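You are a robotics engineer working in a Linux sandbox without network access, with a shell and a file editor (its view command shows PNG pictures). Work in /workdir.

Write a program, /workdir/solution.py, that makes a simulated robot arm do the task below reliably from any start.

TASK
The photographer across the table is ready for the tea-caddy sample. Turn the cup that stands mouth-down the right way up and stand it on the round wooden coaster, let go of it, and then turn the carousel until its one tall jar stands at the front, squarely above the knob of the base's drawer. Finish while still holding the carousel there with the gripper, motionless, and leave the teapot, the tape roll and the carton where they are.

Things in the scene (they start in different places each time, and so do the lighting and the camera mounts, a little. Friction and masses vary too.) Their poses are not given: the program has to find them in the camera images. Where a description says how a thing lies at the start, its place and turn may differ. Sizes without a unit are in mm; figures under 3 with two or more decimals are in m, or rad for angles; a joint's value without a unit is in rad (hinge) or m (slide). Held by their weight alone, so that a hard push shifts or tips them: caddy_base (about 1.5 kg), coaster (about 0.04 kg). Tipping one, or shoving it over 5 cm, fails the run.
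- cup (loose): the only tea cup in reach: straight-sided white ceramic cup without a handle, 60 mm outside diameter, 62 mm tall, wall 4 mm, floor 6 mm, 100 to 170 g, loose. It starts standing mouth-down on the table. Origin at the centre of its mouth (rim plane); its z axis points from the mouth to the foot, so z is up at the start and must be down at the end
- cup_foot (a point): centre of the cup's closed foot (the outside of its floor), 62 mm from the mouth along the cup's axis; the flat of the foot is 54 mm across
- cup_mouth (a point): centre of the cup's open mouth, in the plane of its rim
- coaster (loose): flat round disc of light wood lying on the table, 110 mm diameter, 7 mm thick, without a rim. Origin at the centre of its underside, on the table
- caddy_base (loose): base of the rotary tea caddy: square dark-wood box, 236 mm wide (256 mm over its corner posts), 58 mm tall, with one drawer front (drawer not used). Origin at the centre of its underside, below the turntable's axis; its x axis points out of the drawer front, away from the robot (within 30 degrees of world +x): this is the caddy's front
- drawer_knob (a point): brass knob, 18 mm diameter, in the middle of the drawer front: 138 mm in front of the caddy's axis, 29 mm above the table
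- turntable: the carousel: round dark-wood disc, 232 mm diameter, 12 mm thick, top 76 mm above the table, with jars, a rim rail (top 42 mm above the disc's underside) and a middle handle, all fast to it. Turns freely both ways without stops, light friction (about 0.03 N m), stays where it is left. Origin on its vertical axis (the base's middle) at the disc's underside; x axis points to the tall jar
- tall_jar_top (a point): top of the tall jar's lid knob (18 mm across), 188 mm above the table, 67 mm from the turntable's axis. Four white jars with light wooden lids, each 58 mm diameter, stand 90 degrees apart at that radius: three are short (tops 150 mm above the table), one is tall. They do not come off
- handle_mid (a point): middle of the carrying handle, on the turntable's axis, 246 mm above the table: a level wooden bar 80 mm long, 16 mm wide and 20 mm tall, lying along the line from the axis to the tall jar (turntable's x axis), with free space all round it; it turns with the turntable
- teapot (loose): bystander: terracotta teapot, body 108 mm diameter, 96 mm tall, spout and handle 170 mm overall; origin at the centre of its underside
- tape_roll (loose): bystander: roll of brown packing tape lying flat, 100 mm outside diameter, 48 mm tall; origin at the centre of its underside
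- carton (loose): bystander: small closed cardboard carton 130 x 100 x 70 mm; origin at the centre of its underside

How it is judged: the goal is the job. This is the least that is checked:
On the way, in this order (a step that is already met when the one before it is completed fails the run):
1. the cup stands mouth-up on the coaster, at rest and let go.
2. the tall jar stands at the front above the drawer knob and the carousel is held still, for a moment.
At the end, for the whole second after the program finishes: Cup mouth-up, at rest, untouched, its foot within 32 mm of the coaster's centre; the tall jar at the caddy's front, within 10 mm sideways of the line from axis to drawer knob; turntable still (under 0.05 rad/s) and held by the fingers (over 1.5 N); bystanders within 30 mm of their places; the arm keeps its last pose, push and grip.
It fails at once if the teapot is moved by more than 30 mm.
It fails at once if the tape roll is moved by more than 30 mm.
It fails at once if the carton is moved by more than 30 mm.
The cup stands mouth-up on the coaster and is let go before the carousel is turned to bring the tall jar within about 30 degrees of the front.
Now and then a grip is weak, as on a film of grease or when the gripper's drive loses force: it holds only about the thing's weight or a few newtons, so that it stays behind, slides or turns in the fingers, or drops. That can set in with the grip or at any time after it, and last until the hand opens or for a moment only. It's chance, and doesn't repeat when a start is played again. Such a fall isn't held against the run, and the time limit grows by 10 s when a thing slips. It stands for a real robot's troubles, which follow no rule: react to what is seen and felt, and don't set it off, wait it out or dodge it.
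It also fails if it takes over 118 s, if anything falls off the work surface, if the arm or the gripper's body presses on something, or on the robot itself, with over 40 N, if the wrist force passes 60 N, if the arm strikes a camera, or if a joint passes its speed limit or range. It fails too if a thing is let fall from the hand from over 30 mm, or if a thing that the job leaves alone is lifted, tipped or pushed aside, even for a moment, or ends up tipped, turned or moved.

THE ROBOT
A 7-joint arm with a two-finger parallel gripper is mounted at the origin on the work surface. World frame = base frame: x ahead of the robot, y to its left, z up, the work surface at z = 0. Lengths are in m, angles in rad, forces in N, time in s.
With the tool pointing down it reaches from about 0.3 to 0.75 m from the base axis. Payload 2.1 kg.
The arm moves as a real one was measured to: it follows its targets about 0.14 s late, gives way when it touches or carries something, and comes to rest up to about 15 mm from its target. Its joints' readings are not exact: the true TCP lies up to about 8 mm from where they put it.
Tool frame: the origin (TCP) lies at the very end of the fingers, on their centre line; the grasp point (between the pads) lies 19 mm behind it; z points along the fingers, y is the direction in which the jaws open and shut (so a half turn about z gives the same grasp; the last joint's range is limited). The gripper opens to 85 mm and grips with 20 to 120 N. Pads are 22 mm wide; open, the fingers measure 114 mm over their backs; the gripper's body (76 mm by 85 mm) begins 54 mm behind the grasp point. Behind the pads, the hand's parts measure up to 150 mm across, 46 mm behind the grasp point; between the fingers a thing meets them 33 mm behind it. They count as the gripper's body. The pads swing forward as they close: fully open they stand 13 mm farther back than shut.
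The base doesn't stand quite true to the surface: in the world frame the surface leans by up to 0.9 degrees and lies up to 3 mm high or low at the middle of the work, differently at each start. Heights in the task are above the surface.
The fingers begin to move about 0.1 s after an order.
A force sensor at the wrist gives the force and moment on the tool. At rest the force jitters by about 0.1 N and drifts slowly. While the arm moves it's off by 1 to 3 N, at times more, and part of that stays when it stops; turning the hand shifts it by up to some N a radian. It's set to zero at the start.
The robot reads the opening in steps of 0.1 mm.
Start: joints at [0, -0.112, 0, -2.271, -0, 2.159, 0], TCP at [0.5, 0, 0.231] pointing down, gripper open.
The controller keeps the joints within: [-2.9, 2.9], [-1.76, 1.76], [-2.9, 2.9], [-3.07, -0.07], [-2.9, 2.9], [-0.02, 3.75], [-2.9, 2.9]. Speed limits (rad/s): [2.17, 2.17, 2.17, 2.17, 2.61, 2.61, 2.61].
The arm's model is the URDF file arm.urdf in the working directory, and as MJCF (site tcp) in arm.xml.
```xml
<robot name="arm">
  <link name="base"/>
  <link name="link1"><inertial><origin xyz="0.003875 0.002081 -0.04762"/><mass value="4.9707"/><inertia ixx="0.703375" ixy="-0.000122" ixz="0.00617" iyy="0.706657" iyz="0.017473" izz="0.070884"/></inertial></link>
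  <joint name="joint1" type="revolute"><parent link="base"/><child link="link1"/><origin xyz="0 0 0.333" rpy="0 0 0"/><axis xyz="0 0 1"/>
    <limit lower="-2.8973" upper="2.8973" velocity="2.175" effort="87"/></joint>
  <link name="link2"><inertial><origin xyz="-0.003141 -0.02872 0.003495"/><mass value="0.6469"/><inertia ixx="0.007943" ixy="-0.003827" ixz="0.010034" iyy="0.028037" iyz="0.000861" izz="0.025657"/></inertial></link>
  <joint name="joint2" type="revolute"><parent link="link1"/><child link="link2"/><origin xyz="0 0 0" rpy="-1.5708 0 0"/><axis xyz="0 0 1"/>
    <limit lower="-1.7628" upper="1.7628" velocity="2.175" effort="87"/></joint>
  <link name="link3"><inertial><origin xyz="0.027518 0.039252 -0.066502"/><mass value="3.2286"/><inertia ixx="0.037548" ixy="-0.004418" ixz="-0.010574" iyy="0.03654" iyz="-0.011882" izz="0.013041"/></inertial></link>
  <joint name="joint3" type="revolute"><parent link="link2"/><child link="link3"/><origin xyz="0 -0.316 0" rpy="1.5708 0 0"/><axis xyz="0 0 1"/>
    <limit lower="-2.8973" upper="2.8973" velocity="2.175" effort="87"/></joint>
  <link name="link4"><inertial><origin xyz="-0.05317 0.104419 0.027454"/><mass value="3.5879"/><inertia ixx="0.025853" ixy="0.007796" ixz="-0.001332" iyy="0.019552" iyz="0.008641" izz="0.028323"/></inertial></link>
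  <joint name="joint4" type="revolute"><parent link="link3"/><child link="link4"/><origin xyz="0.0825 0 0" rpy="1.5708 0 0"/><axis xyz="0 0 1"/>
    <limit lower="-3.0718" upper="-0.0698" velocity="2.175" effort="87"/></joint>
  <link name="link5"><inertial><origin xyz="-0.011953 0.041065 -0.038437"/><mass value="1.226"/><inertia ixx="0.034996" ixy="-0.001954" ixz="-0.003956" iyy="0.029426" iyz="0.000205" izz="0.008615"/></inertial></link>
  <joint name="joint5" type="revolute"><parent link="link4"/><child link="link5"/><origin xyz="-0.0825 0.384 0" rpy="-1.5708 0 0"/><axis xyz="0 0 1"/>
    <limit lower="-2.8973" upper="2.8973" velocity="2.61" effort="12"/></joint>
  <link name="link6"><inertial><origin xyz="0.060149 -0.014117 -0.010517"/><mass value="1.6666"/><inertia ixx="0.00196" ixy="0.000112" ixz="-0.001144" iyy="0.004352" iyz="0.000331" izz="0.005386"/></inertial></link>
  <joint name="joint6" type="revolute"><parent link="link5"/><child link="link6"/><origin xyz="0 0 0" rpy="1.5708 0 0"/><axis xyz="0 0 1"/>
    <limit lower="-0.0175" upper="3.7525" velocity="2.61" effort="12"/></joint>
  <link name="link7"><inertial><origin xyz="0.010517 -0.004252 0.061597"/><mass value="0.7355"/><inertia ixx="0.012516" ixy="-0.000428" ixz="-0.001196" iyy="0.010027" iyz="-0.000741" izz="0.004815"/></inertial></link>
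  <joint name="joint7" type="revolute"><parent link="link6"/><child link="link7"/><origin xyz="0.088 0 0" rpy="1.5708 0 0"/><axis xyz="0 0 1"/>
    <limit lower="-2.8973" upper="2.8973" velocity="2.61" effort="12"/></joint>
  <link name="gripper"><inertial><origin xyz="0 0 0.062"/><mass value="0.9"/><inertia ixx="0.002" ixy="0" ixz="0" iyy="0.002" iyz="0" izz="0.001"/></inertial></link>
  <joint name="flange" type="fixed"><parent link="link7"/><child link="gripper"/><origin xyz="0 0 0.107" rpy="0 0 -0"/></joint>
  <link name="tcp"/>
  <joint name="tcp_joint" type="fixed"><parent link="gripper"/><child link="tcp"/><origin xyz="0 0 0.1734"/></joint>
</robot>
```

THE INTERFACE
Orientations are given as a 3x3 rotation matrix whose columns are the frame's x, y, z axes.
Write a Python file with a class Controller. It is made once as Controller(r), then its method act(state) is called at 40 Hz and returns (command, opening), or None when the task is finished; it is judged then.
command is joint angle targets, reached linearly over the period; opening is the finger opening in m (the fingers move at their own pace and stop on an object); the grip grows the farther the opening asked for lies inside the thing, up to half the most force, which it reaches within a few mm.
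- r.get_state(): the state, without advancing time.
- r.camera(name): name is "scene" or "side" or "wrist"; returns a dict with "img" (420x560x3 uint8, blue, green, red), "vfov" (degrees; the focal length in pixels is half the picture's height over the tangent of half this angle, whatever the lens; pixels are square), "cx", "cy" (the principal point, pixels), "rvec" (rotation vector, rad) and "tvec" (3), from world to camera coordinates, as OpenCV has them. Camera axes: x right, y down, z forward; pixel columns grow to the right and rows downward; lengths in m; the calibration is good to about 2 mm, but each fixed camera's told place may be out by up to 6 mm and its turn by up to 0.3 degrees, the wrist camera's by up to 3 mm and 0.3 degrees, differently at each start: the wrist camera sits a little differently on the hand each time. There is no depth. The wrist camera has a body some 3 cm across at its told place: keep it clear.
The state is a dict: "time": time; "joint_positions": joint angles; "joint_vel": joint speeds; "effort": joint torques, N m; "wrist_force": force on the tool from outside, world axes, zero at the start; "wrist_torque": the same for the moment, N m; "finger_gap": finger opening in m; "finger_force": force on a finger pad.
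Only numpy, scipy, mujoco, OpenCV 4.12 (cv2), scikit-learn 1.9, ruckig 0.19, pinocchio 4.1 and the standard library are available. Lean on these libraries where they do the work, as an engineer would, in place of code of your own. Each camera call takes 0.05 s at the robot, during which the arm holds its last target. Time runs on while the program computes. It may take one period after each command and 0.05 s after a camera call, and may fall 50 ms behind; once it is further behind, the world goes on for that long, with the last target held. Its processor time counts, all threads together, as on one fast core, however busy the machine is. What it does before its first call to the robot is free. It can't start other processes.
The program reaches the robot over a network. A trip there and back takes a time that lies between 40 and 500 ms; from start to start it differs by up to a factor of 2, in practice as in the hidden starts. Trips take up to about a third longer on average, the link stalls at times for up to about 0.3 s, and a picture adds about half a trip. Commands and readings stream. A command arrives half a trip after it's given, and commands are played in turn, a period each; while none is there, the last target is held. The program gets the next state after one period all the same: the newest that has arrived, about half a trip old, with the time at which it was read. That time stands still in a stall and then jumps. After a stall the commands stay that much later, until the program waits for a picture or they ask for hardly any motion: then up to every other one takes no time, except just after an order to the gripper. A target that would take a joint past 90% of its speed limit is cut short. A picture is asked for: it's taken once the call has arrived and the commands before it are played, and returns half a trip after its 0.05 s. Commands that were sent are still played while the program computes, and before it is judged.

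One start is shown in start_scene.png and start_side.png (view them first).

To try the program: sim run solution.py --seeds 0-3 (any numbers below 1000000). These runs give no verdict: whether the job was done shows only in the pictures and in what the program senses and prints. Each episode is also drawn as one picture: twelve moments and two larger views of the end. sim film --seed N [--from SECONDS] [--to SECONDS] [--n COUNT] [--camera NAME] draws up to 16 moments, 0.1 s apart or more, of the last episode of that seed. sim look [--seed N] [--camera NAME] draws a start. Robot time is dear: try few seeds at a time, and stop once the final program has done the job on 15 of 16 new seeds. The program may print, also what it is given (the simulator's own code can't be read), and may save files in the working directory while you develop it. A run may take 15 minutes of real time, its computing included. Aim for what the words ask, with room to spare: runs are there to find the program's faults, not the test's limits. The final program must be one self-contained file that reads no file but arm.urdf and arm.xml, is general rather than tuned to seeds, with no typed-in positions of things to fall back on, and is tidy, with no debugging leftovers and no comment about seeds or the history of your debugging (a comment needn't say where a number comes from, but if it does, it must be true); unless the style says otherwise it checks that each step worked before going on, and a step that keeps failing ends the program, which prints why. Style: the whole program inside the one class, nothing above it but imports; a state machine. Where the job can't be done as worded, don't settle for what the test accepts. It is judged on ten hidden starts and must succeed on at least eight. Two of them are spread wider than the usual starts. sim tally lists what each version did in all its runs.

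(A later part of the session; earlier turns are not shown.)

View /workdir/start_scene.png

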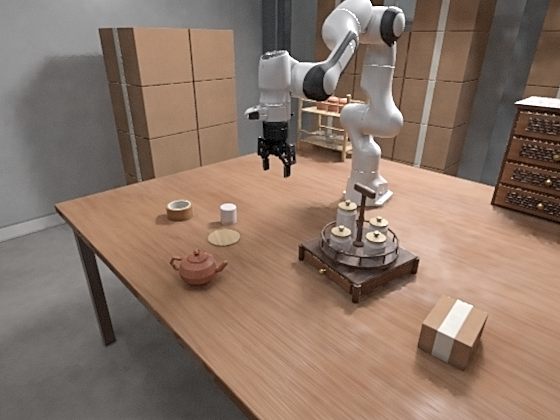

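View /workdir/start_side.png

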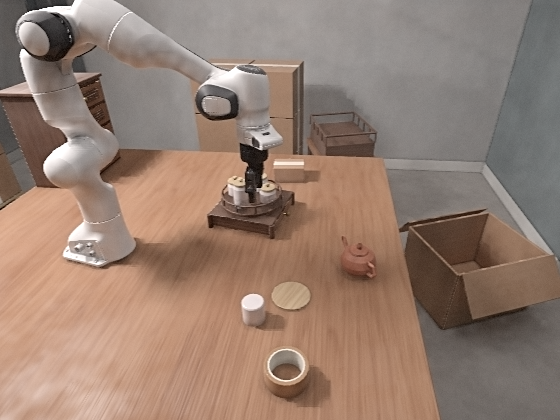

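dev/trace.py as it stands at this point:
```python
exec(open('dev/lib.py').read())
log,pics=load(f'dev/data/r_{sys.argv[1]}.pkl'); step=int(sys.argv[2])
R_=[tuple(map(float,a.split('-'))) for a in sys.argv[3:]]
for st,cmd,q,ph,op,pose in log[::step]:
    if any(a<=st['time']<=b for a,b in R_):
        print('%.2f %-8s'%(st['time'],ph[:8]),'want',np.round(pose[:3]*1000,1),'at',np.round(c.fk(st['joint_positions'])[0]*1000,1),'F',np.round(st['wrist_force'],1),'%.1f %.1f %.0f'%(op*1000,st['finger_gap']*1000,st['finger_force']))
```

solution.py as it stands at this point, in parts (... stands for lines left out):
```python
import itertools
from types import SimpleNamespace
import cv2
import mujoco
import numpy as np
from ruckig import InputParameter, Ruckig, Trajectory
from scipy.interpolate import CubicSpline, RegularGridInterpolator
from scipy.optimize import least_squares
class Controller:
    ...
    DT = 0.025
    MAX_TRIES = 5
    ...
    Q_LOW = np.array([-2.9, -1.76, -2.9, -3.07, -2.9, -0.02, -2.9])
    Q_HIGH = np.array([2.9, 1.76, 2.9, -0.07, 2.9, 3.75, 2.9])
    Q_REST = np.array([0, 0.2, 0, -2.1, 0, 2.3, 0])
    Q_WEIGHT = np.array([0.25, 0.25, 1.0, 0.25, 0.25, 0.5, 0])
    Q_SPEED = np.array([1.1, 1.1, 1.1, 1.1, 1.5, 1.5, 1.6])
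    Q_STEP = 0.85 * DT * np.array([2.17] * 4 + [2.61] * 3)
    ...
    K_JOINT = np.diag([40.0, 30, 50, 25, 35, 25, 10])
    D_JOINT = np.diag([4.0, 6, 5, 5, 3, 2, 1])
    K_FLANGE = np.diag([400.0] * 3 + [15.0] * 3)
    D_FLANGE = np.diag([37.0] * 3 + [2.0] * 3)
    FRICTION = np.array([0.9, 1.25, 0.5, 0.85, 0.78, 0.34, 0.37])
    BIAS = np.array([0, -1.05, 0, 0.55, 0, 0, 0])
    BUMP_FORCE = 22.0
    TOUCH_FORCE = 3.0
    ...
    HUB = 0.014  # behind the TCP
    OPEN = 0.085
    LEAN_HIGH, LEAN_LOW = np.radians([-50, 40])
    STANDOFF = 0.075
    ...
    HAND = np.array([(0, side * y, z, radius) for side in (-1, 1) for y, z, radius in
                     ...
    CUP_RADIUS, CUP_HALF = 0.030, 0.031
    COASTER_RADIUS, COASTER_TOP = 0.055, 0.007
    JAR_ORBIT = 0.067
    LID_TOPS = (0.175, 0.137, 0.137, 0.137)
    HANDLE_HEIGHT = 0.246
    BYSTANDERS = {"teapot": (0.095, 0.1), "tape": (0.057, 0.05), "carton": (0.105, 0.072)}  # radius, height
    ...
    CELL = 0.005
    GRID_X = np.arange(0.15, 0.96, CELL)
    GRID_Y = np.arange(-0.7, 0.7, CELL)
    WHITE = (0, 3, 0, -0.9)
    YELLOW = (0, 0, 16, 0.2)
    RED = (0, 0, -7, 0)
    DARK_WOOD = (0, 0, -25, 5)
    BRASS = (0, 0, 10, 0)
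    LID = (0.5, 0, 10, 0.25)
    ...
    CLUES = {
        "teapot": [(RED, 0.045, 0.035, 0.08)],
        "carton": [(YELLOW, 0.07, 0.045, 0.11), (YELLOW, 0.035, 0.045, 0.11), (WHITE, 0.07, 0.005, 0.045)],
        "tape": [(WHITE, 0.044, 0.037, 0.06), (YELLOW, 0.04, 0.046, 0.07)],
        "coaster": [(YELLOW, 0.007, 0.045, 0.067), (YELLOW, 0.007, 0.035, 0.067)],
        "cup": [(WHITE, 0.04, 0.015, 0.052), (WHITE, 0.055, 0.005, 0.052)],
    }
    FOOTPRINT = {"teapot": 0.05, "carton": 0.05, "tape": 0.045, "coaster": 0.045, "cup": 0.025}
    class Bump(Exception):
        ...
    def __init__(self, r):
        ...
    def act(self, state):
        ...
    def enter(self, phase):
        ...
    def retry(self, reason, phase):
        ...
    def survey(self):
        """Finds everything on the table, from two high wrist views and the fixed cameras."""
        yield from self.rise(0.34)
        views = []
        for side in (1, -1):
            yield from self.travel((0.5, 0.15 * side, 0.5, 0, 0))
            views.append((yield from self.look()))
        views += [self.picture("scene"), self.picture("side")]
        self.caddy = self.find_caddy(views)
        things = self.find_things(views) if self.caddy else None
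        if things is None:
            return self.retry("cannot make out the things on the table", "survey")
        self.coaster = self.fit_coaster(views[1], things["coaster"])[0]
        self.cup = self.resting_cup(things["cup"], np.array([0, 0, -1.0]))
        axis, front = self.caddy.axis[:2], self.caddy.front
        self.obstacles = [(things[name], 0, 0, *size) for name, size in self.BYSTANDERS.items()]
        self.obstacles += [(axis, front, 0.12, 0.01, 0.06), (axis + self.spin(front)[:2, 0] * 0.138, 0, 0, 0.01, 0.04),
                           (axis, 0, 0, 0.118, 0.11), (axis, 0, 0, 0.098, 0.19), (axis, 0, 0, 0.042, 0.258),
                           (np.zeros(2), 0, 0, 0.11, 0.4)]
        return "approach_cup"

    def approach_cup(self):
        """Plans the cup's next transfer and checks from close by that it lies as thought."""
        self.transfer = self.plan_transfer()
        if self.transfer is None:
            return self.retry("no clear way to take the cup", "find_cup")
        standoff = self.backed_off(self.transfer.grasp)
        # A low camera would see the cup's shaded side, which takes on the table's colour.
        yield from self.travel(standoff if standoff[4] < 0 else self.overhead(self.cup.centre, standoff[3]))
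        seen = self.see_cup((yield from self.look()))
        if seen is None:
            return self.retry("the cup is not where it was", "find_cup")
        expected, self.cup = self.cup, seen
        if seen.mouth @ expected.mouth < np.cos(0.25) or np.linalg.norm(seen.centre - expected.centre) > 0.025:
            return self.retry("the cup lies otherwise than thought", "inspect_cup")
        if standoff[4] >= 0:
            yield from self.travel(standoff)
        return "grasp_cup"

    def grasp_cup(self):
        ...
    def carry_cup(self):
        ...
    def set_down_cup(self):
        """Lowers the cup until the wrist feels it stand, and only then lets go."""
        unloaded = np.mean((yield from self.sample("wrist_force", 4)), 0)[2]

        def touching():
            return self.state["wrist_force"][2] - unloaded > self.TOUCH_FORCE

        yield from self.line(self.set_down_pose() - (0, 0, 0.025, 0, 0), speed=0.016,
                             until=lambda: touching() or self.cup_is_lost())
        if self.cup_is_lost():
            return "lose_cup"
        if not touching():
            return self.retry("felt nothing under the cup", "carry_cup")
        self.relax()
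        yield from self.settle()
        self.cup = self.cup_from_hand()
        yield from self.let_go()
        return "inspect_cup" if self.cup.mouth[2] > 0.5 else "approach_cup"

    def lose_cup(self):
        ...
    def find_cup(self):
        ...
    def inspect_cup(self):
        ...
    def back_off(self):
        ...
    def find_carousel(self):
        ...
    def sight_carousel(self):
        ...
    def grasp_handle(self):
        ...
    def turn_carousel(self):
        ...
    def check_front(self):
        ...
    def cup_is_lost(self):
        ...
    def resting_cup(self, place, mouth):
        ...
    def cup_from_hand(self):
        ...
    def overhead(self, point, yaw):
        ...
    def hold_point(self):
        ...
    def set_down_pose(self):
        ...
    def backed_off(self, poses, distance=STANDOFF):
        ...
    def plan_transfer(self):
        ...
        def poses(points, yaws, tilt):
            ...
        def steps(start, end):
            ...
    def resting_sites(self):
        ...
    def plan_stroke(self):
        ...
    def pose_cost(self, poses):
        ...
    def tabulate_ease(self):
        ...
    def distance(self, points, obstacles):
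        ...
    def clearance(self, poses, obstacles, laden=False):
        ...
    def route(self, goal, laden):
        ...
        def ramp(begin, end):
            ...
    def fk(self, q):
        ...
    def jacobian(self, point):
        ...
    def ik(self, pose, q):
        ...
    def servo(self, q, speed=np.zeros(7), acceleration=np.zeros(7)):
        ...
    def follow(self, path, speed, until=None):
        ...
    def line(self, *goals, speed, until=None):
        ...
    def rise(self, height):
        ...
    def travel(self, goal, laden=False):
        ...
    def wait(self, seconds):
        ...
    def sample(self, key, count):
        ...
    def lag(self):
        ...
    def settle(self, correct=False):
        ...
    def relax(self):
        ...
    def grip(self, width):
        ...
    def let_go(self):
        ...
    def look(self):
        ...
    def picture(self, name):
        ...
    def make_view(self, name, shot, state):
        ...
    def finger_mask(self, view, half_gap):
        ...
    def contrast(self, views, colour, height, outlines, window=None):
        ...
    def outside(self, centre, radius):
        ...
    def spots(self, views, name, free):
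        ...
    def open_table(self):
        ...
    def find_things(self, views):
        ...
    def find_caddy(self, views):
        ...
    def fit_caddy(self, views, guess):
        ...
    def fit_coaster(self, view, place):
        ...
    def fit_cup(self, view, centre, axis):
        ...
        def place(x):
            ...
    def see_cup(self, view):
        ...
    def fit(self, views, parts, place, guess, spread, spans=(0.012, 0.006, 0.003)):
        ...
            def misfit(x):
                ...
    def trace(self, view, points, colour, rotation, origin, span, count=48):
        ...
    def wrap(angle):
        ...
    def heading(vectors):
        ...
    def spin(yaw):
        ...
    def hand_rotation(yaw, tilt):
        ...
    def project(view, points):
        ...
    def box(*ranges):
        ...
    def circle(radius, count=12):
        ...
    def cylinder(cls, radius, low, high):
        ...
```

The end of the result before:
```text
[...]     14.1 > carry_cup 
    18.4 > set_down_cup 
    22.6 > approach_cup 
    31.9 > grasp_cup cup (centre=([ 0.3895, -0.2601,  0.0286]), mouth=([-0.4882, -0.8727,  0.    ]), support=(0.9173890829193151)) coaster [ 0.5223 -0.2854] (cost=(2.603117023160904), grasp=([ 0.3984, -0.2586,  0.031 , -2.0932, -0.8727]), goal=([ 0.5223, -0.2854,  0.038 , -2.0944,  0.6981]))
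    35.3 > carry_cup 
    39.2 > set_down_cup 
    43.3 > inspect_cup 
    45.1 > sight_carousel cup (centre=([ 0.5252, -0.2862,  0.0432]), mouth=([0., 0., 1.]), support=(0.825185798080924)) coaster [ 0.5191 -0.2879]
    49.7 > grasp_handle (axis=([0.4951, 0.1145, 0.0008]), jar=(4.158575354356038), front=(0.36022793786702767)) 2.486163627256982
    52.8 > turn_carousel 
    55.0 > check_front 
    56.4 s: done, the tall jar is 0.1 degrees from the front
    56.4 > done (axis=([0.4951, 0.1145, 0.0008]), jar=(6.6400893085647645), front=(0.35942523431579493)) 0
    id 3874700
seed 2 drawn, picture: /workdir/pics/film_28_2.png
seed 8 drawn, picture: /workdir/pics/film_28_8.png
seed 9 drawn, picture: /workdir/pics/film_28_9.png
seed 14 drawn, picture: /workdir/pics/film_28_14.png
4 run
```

```bash
cd /workdir; python dev/trace.py 3830878 1 37.9-38.3 | cut -c1-130; cat > dev/t3.py <<'E'
exec(open('dev/lib.py').read())
ims=[]
for i in (3928918,3688440,3830878,3874700):
    log,pics=load(f'dev/data/r_{i}.pkl')
    for n,s,st,m in pics:
        if m['phase'] in('extra','approach_cup','inspect_cup'):
            v=c.make_view(n,s,st); u=c.project(v,m['cup'].centre)
            ims.append(cv2.resize(cv2.getRectSubPix(s['img'],(160,160),tuple(map(float,u))),(256,256),interpolation=cv2.INTER_CUBIC))
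sheet(ims,7)
E
python dev/t3.py
```

View /workdir/dev/m.png

```text
37.96 set_down want [ 397.5 -312.2   34.8] at [ 399.5 -311.    42. ] F [-1.9  0.3  1.7] 40.0 60.9 10
37.98 set_down want [ 397.5 -312.2   34.4] at [ 399.6 -311.1   41.7] F [-2.   0.2  1.4] 40.0 60.9 10
38.01 set_down want [ 397.5 -312.2   34. ] at [ 399.6 -311.1   41.3] F [-2.   0.2  1.2] 40.0 60.9 9
38.03 set_down want [ 397.5 -312.2   33.6] at [ 399.7 -311.1   40.9] F [-1.8 -0.2  1.2] 40.0 60.9 9
38.07 set_down want [ 397.5 -312.2   33.2] at [ 399.8 -311.1   40.3] F [-1.7 -0.2  1. ] 40.0 60.9 5
38.09 back_off want [ 399.9 -311.1   39.9] at [ 399.9 -311.1   39.9] F [-1.3 15.8 34.8] 40.0 59.5 42
38.12 back_off want [ 399.9 -311.1   39.9] at [ 400.5 -311.5   40.6] F [-1.3 -1.3  0.5] 40.0 58.9 64
38.13 back_off want [ 399.9 -311.1   39.9] at [ 400.9 -311.6   40.6] F [-1.3 -0.5 -0.1] 40.0 58.9 64
38.13 back_off want [ 399.9 -311.1   39.9] at [ 400.9 -311.6   40.6] F [-1.3 -0.5 -0.1] 40.0 58.9 64
38.15 back_off want [ 399.9 -311.1   39.9] at [ 401.2 -311.5   40.4] F [-1.6  0.1 -0.3] 40.0 58.9 64
38.17 back_off want [ 399.9 -311.1   39.9] at [ 401.4 -311.5   40.3] F [-3.8  1.8  7.8] 40.0 58.9 65
38.20 back_off want [ 399.9 -311.1   39.9] at [ 401.5 -311.6   40.3] F [-2.2  0.7  4. ] 40.0 58.9 65
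38.26 back_off want [ 399.9 -311.1   39.9] at [ 401.5 -311.6   40.3] F [-2.4  1.3  5.3] 40.0 58.9 65
38.28 back_off want [ 399.9 -311.1   39.9] at [ 401.5 -311.6   40.3] F [-2.4  1.3  5.3] 40.0 58.9 65
```

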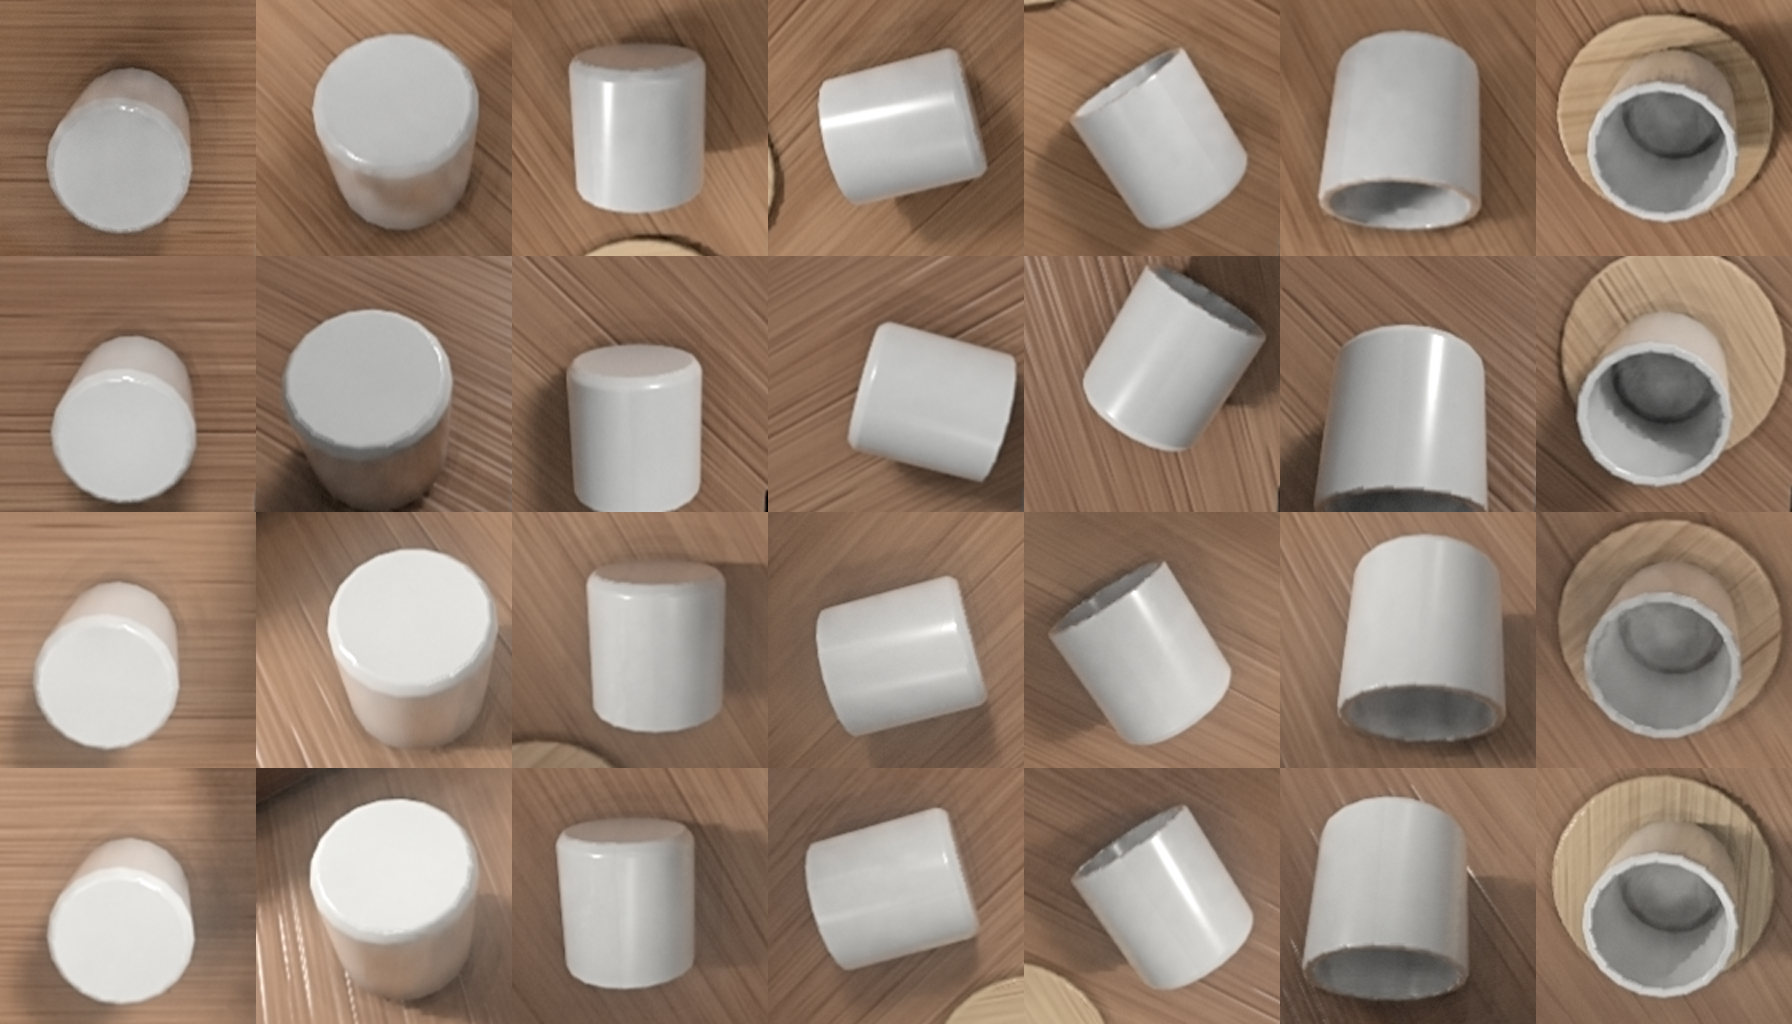

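```bash
cd /workdir; python dev/trace.py 3830878 10 32.3-38.2 | cut -c1-130; echo; python dev/trace.py 3688440 10 12.4-20 | cut -c1-130; sim film --seed 8 --from 12.8 --to 20 --n 16 --camera wrist; sim tally
```

```text
32.36 grasp_cu want [ 512.8 -240.2   31.2] at [ 514.3 -240.5   30.9] F [-3.4 -0.9  2.9] 40.0 59.5 64
32.63 carry_cu want [ 512.8 -240.2   31.6] at [ 514.4 -240.5   30.9] F [-3.5 -0.8  3. ] 40.0 59.5 64
32.89 carry_cu want [ 512.8 -240.2   40.8] at [ 514.4 -240.6   31. ] F [-2.4 -0.2 -0.3] 40.0 59.5 64
33.12 carry_cu want [ 512.8 -240.2   60.6] at [ 514.5 -240.7   34.7] F [-2.  -1.  -3.1] 40.0 59.5 64
33.36 carry_cu want [ 512.8 -240.2   74.5] at [ 514.5 -241.1   52.1] F [-1.8 -0.9 -2.2] 40.0 59.5 64
33.62 carry_cu want [ 512.8 -240.2   76.2] at [ 514.5 -241.2   69.4] F [-1.9 -0.1 -2.3] 40.0 59.5 64
33.83 carry_cu want [ 512.8 -240.2   76.2] at [ 514.2 -241.    71.6] F [-1.9 -0.5 -2.4] 40.0 59.5 64
34.13 carry_cu want [ 512.8 -240.2   76.2] at [ 514.  -240.9   71.5] F [-2.1 -0.5 -2.5] 40.0 59.5 64
34.38 carry_cu want [ 509.3 -242.4   77.1] at [ 514.  -240.6   71.8] F [-1.8 -0.7 -2.5] 40.0 59.5 64
34.62 carry_cu want [ 479.  -261.3   80. ] at [ 511.7 -242.7   73.1] F [-1.3 -0.9 -2.9] 40.0 59.5 64
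34.85 carry_cu want [ 446.6 -281.5   80. ] at [ 486.8 -258.3   75.8] F [-1.1 -1.3 -0.8] 40.0 59.5 65
35.13 carry_cu want [ 422.6 -296.6   80. ] at [ 448.3 -281.8   76.4] F [-3.5 -1.1 -0.4] 40.0 59.5 65
35.39 carry_cu want [ 404.4 -307.9   76.7] at [ 423.8 -296.3   77.3] F [-2.2  0.  -1.4] 40.0 59.5 65
35.64 carry_cu want [ 397.5 -312.2   58. ] at [ 405.4 -306.1   74.7] F [-2.8 -1.3  0.2] 40.0 59.5 65
35.89 carry_cu want [ 397.5 -312.2   53.5] at [ 397.3 -309.6   56.5] F [-2.   0.1 -1.6] 40.0 59.5 65
36.13 carry_cu want [ 397.5 -312.2   53.5] at [ 398.1 -311.    51.1] F [-1.5  0.1 -1.2] 40.0 59.5 65
36.38 carry_cu want [ 397.5 -312.2   53.5] at [ 399.1 -310.7   51.5] F [-1.8 -0.2 -0.8] 40.0 59.5 65
36.64 set_down want [ 397.5 -312.2   53.4] at [ 399.2 -310.4   51.4] F [-2.  -0.3 -0.9] 40.0 59.5 65
36.89 set_down want [ 397.5 -312.2   51.7] at [ 399.1 -310.6   51.4] F [-1.7 -0.3 -0.9] 40.0 59.5 65
37.13 set_down want [ 397.5 -312.2   48. ] at [ 398.9 -310.5   50.4] F [-1.9 -0.2 -0.8] 40.0 59.5 65
37.38 set_down want [ 397.5 -312.2   44. ] at [ 399.  -310.4   46.9] F [-1.7 -0.3 -0.7] 40.0 59.5 65
37.63 set_down want [ 397.5 -312.2   40. ] at [ 399.1 -310.7   43.6] F [-2.1  0.2  0.9] 40.0 60.9 10
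37.83 set_down want [ 397.5 -312.2   36. ] at [ 399.4 -311.    43.2] F [-1.9  0.2  1.4] 40.0 60.9 10
38.13 back_off want [ 399.9 -311.1   39.9] at [ 400.9 -311.6   40.6] F [-1.3 -0.5 -0.1] 40.0 58.9 64

12.57 grasp_cu want [ 382.6 -306.4   33.2] at [ 381.9 -307.3   32.7] F [1.9 0.5 0.8] 46.0 62.0 0
12.86 grasp_cu want [ 382.6 -306.4   33.2] at [ 382.  -307.8   33. ] F [2.2 0.4 2.3] 40.0 59.1 64
13.12 carry_cu want [ 382.6 -306.4   34.8] at [ 382.  -307.8   32.8] F [2.1 0.1 0.5] 40.0 61.2 3
13.34 carry_cu want [ 382.6 -306.4   48.3] at [ 382.  -307.8   32.8] F [ 1.8  0.5 -0.1] 40.0 61.2 3
13.63 carry_cu want [ 382.6 -306.4   68.1] at [ 385.1 -307.3   45.1] F [2.6 0.1 0.4] 40.0 61.2 3
13.84 carry_cu want [ 382.6 -306.4   77.8] at [ 386.8 -306.2   61.7] F [2.2 0.4 0.2] 40.0 58.4 65
14.12 carry_cu want [ 382.6 -306.4   78.2] at [ 386.3 -305.7   73.8] F [ 1.7  0.4 -0.3] 40.0 58.4 65
14.35 carry_cu want [ 382.6 -306.4   78.2] at [ 386.3 -305.6   74.7] F [ 1.7  0.4 -0.8] 40.0 58.4 65
14.61 carry_cu want [ 382.6 -306.4   78.2] at [ 386.3 -305.6   74.8] F [ 2.   0.4 -0.8] 40.0 58.4 65
14.85 carry_cu want [ 383.5 -306.    78.9] at [ 385.5 -305.8   76. ] F [ 1.9  0.4 -1.8] 40.0 58.4 65
15.11 carry_cu want [ 389.  -304.1   80. ] at [ 385.9 -306.4   78.2] F [ 2.7  1.3 -2.2] 40.0 58.4 65
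15.37 carry_cu want [ 394.2 -302.3   80. ] at [ 391.4 -305.5   77.1] F [ 1.8  0.9 -1.4] 40.0 58.4 65
15.62 carry_cu want [ 397.6 -301.1   80. ] at [ 396.6 -301.4   76.5] F [ 1.4  0.1 -0.6] 40.0 58.4 65
15.86 carry_cu want [ 400.2 -300.2   73. ] at [ 399.2 -299.9   77.8] F [ 1.2 -0.7 -1.3] 40.0 58.4 65
16.13 carry_cu want [ 400.9 -299.9   52.4] at [ 399.4 -298.5   73.8] F [ 1.3 -0.  -0.8] 40.0 58.4 65
16.36 carry_cu want [ 400.9 -299.9   48.8] at [ 400.9 -298.    54.4] F [ 2.1 -0.6 -2.2] 40.0 58.4 65
16.62 carry_cu want [ 400.9 -299.9   48.8] at [ 401.5 -298.    46.2] F [ 1.2 -0.4 -2.5] 40.0 58.4 65
16.87 carry_cu want [ 400.9 -299.9   48.8] at [ 401.  -299.3   46.7] F [ 1.5 -0.4 -2.3] 40.0 58.4 65
17.12 set_down want [ 400.9 -299.9   48.7] at [ 401.  -299.3   46.7] F [ 1.4 -0.  -2.1] 40.0 58.4 65
17.35 set_down want [ 400.9 -299.9   46.9] at [ 401.1 -299.1   46.6] F [ 1.6 -0.2 -2.2] 40.0 58.4 65
17.60 set_down want [ 400.9 -299.9   43.2] at [ 401.1 -298.9   45.1] F [ 1.1 -0.5 -2.1] 40.0 58.4 65
17.82 set_down want [ 400.9 -299.9   39.2] at [ 401.  -299.    41.9] F [ 1.4 -0.1 -2.6] 40.0 58.4 65
18.12 set_down want [ 400.9 -299.9   35.2] at [ 401.2 -299.2   39. ] F [ 1.5 -0.5 -1.8] 40.0 58.4 65
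18.37 set_down want [ 401.2 -299.2   36.2] at [ 401.6 -299.4   36.3] F [ 1.6 -0.5 -1.3] 40.0 58.4 65
18.63 set_down want [ 401.2 -299.2   36.2] at [ 402.4 -299.7   36.1] F [ 0.8 -0.   2.2] 40.0 58.4 65
18.88 set_down want [ 401.2 -299.2   36.2] at [ 402.4 -299.7   36.1] F [0.8 0.  1.5] 61.4 58.4 65
19.12 set_down want [ 401.2 -299.2   36.2] at [ 402.4 -299.8   36.1] F [ 1.1 -0.2 -1.2] 85.0 61.4 0
19.38 set_down want [ 401.2 -299.2   36.2] at [ 402.4 -299.7   36.1] F [ 1.6 -0.4 -0.9] 85.0 61.4 0
19.62 set_down want [ 401.1 -299.2   36.3] at [ 402.4 -299.7   36.1] F [ 1.4 -0.2 -0.6] 85.0 84.7 0
19.88 set_down want [ 396.7 -303.6   43.7] at [ 402.4 -299.7   36.1] F [ 1.4 -0.3 -1. ] 85.0 85.0 0
picture: /workdir/pics/part_0_8.png
version 1, dev/probe1.py: 1 runs, on seeds 1; peak wrist force 2 N, highest fall 0 mm, largest shift of a thing to be left alone 0 mm
version 2, dev/probe2.py: 12 runs, on seeds 2-13; peak wrist force 3 N, highest fall 0 mm, largest shift of a thing to be left alone 0 mm
version 3, dev/probe2.py: 10 runs, on seeds 2,5,7-9,12,14-17; peak wrist force 2 N, highest fall 0 mm, largest shift of a thing to be left alone 0 mm
version 4, dev/trial.py: 1 runs, on seeds 1; peak wrist force 7 N, highest fall 0 mm, largest shift of a thing to be left alone 0 mm
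version 5, dev/trial.py: 4 runs, on seeds 2,8-9,14; peak wrist force 9 N, highest fall 0 mm, largest shift of a thing to be left alone 0 mm
The program as it stands hasn't run.
```

View /workdir/pics/part_0_8.png

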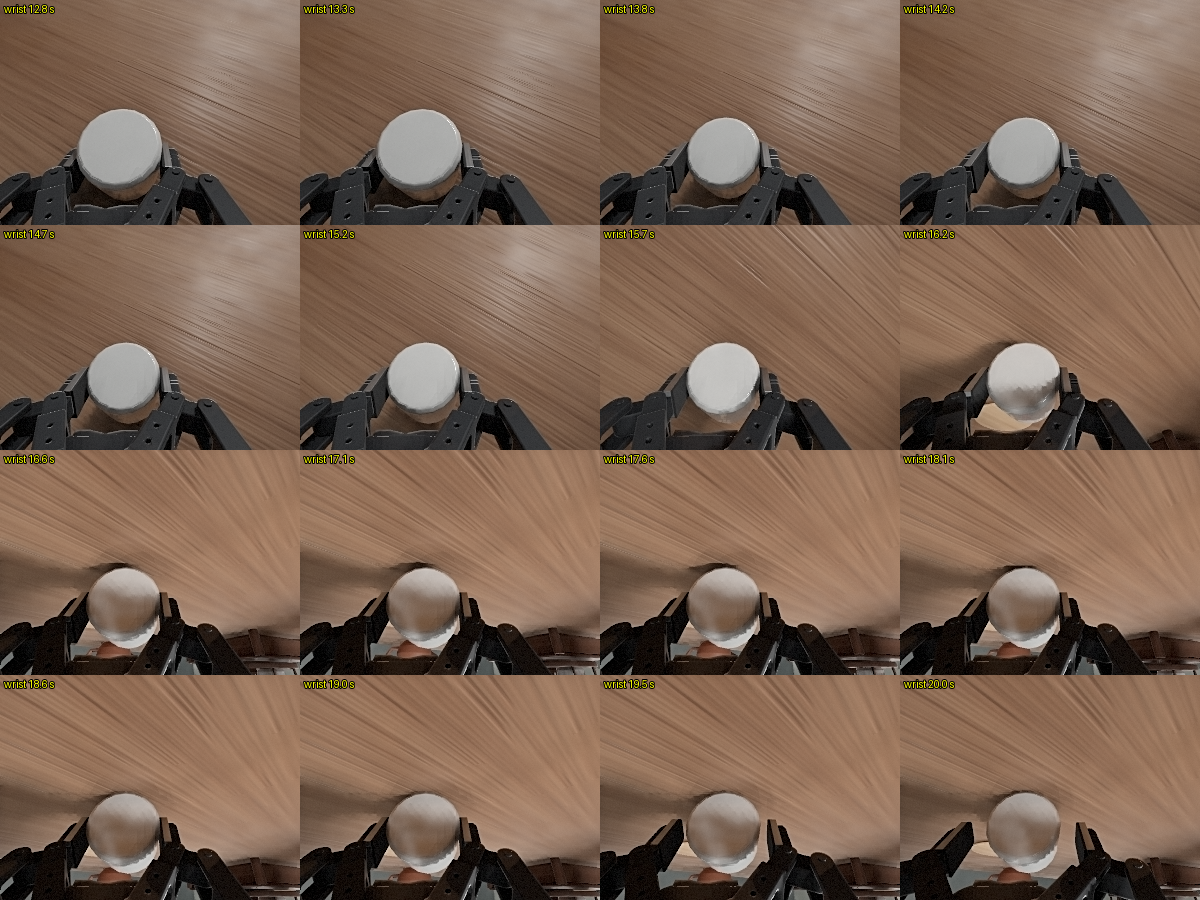

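```bash
cd /workdir; cat > dev/t4.py <<'E'
exec(open('dev/lib.py').read())
for i in (3928918,3688440,3830878,3874700):
    log,pics=load(f'dev/data/r_{i}.pkl')
    for n,s,st,m in pics:
        if m['phase'] in('extra','approach_cup','inspect_cup'):
            v=c.make_view(n,s,st); b=m['cup']; t0=time.time()
            w=tuple(b.centre[:2,None]+np.arange(-.06,.061,.005))
            sc=np.prod([c.contrast([v],col,z,[(c.circle(a),c.circle(o))],w)[0] for col,z,a,o in c.CLUES['cup']],0)
            k=np.unravel_index(sc.argmax(),sc.shape); p=np.r_[w[0][k[0]],w[1][k[1]],b.centre[2]]
            axes=[np.array([0,0,1.])]+[c.spin(y)[:,0] for y in np.arange(4)*np.pi/4+.3]
            fits=[c.fit_cup(v,p,a) for a in axes]; f=max(fits,key=lambda f:f.support)
            d=v.eye-f.centre; ax=f.mouth*np.sign(f.mouth@d); end=f.centre+.031*ax; e=v.eye-end; cosv=ax@e/np.linalg.norm(e)
            u=np.cross(ax,[.3,.2,1] if abs(ax[2])<.5 else [1,0,0]); u/=np.linalg.norm(u); B=np.array([u,np.cross(ax,u)])
            rr=np.array([.005,.01,.015,.019,.022,.026,.027,.028,.029]); pts=np.array([c.circle(r,24) for r in rr])
            val=cv2.remap(v.channels,c.project(v,end+pts@B).astype(np.float32),None,cv2.INTER_LINEAR)
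            L=val[:5,:,0].ravel(); A=np.c_[pts[:5].reshape(-1,2),np.ones(120)]; res=L-A@np.linalg.lstsq(A,np.nan_to_num(L))[0]
            truth='mouth' if ax@b.mouth>0 else 'foot '
            print(m['phase'][:4],'lying' if abs(b.mouth[2])<.5 else 'stand',truth,np.array([f.support for f in fits]).round(2),'blob',((p-f.centre)*1000).round()[:2],'d',((f.centre-b.centre)*1000).round(),'ang %.1f'%np.degrees(np.arccos(min(1,abs(f.mouth@b.mouth)))),'cos %.2f tex %.3f rim %.2f grey %.2f'%(cosv,res.std(),np.median(val[5:,:,0].max(0)-val[4,:,0]),val[:4,:,1].mean()),'%.2f'%(time.time()-t0))
E
python dev/t4.py
```

```text
extr stand foot  [0.96 0.43 0.45 0.44 0.46] blob [ 6. -4.] d [ 9. -1. -2.] ang 0.0 cos 0.92 tex 0.012 rim 0.00 grey 0.99 0.14
appr stand foot  [0.97 0.41 0.46 0.43 0.43] blob [7. 5.] d [ 3. -5. -5.] ang 0.0 cos 0.86 tex 0.005 rim 0.00 grey 0.99 0.07
extr lying foot  [0.46 0.57 0.96 0.24 0.56] blob [-1. -2.] d [ 1.  2. -1.] ang 0.3 cos 0.20 tex 0.018 rim -0.01 grey 0.45 0.06
extr lying foot  [0.37 0.34 0.97 0.24 0.47] blob [-3. -3.] d [ 3.  3. -1.] ang 0.1 cos 0.03 tex 0.032 rim -0.01 grey 0.52 0.07
extr lying mouth [0.36 0.47 0.96 0.21 0.59] blob [2. 3.] d [ 3.  7. -3.] ang 0.1 cos 0.13 tex 0.106 rim -0.04 grey 0.93 0.08
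appr lying mouth [0.48 0.75 0.94 0.29 0.52] blob [ 1. -1.] d [-1.  1. -6.] ang 0.2 cos 0.32 tex 0.147 rim 0.07 grey 0.97 0.08
insp stand mouth [0.9  0.42 0.4  0.47 0.49] blob [-6. -8.] d [ 1. -2. -1.] ang 0.0 cos 0.92 tex 0.191 rim 0.46 grey 0.99 0.06
extr stand foot  [0.98 0.47 0.45 0.41 0.46] blob [ 6. -0.] d [14.  0.  1.] ang 0.0 cos 0.91 tex 0.009 rim -0.00 grey 0.99 0.07
appr stand foot  [0.83 0.41 0.43 0.36 0.45] blob [-8. -9.] d [13.  4. -2.] ang 0.0 cos 0.86 tex 0.004 rim 0.00 grey 0.98 0.07
extr lying foot  [0.47 0.94 0.98 0.32 0.46] blob [6. 8.] d [14. 12.  4.] ang 0.4 cos 0.27 tex 0.008 rim -0.06 grey 0.78 0.07
extr lying foot  [0.4  0.93 0.94 0.27 0.52] blob [6. 4.] d [14. 11.  4.] ang 0.3 cos -0.05 tex 0.043 rim -0.11 grey 0.88 0.07
extr lying mouth [0.48 0.93 0.94 0.27 0.62] blob [-3. -0.] d [13. 10.  2.] ang 0.6 cos 0.14 tex 0.083 rim 0.02 grey 0.92 0.07
appr lying mouth [0.44 0.88 0.92 0.41 0.24] blob [-4.  0.] d [14. 15. -1.] ang 0.5 cos 0.25 tex 0.061 rim 0.05 grey 0.97 0.08
insp stand mouth [0.93 0.42 0.41 0.35 0.41] blob [12.  4.] d [3. 1. 4.] ang 0.0 cos 0.92 tex 0.297 rim 0.46 grey 0.98 0.08
extr stand foot  [0.99 0.46 0.43 0.41 0.43] blob [ 5. -3.] d [10. -7. -0.] ang 0.0 cos 0.91 tex 0.005 rim 0.00 grey 0.96 0.09
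appr stand foot  [0.88 0.45 0.41 0.4  0.42] blob [ 7. 11.] d [  8. -11.  -0.] ang 0.0 cos 0.86 tex 0.003 rim 0.00 grey 0.96 0.09
extr lying foot  [0.42 0.25 0.93 0.21 0.58] blob [-2. -7.] d [ 7. -3.  4.] ang 0.1 cos 0.21 tex 0.025 rim -0.00 grey 0.36 0.09
extr lying foot  [0.34 0.32 0.98 0.22 0.52] blob [-3. -3.] d [ 8. -2.  2.] ang 0.0 cos 0.04 tex 0.022 rim -0.02 grey 0.70 0.09
extr lying mouth [0.35 0.49 0.97 0.24 0.58] blob [-1.  1.] d [ 6. -1.  3.] ang 0.1 cos 0.12 tex 0.064 rim -0.02 grey 0.85 0.09
appr lying mouth [0.44 0.59 0.91 0.29 0.48] blob [5. 4.] d [ 5. -4.  0.] ang 0.2 cos 0.33 tex 0.051 rim 0.05 grey 0.91 0.10
insp stand mouth [0.88 0.44 0.48 0.41 0.35] blob [-12.  -9.] d [ 2. -1.  6.] ang 0.0 cos 0.92 tex 0.126 rim 0.26 grey 0.92 0.10
extr stand foot  [0.97 0.44 0.43 0.41 0.46] blob [5. 1.] d [10. -1. -0.] ang 0.0 cos 0.92 tex 0.003 rim 0.01 grey 0.95 0.09
appr stand foot  [0.79 0.46 0.37 0.45 0.34] blob [-0.  9.] d [ 5. -4. -1.] ang 0.0 cos 0.85 tex 0.004 rim 0.01 grey 0.96 0.08
extr lying foot  [0.47 0.3  0.98 0.23 0.57] blob [-6. -7.] d [-4.  2.  3.] ang 0.5 cos 0.21 tex 0.017 rim -0.05 grey 0.53 0.09
extr lying foot  [0.35 0.23 0.96 0.22 0.57] blob [-2. -3.] d [-3.  3.  1.] ang 0.4 cos 0.05 tex 0.020 rim -0.01 grey 0.68 0.08
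extr lying mouth [0.38 0.26 0.98 0.2  0.58] blob [3. 5.] d [-3.  5.  1.] ang 0.7 cos 0.11 tex 0.100 rim -0.03 grey 0.88 0.09
appr lying mouth [0.52 0.44 0.92 0.34 0.46] blob [2. 3.] d [-7.  2. -2.] ang 0.7 cos 0.32 tex 0.047 rim 0.03 grey 0.92 0.09
insp stand mouth [0.82 0.41 0.47 0.44 0.35] blob [-11.  -8.] d [ 1. -2.  5.] ang 0.0 cos 0.91 tex 0.180 rim 0.41 grey 0.91 0.09
```

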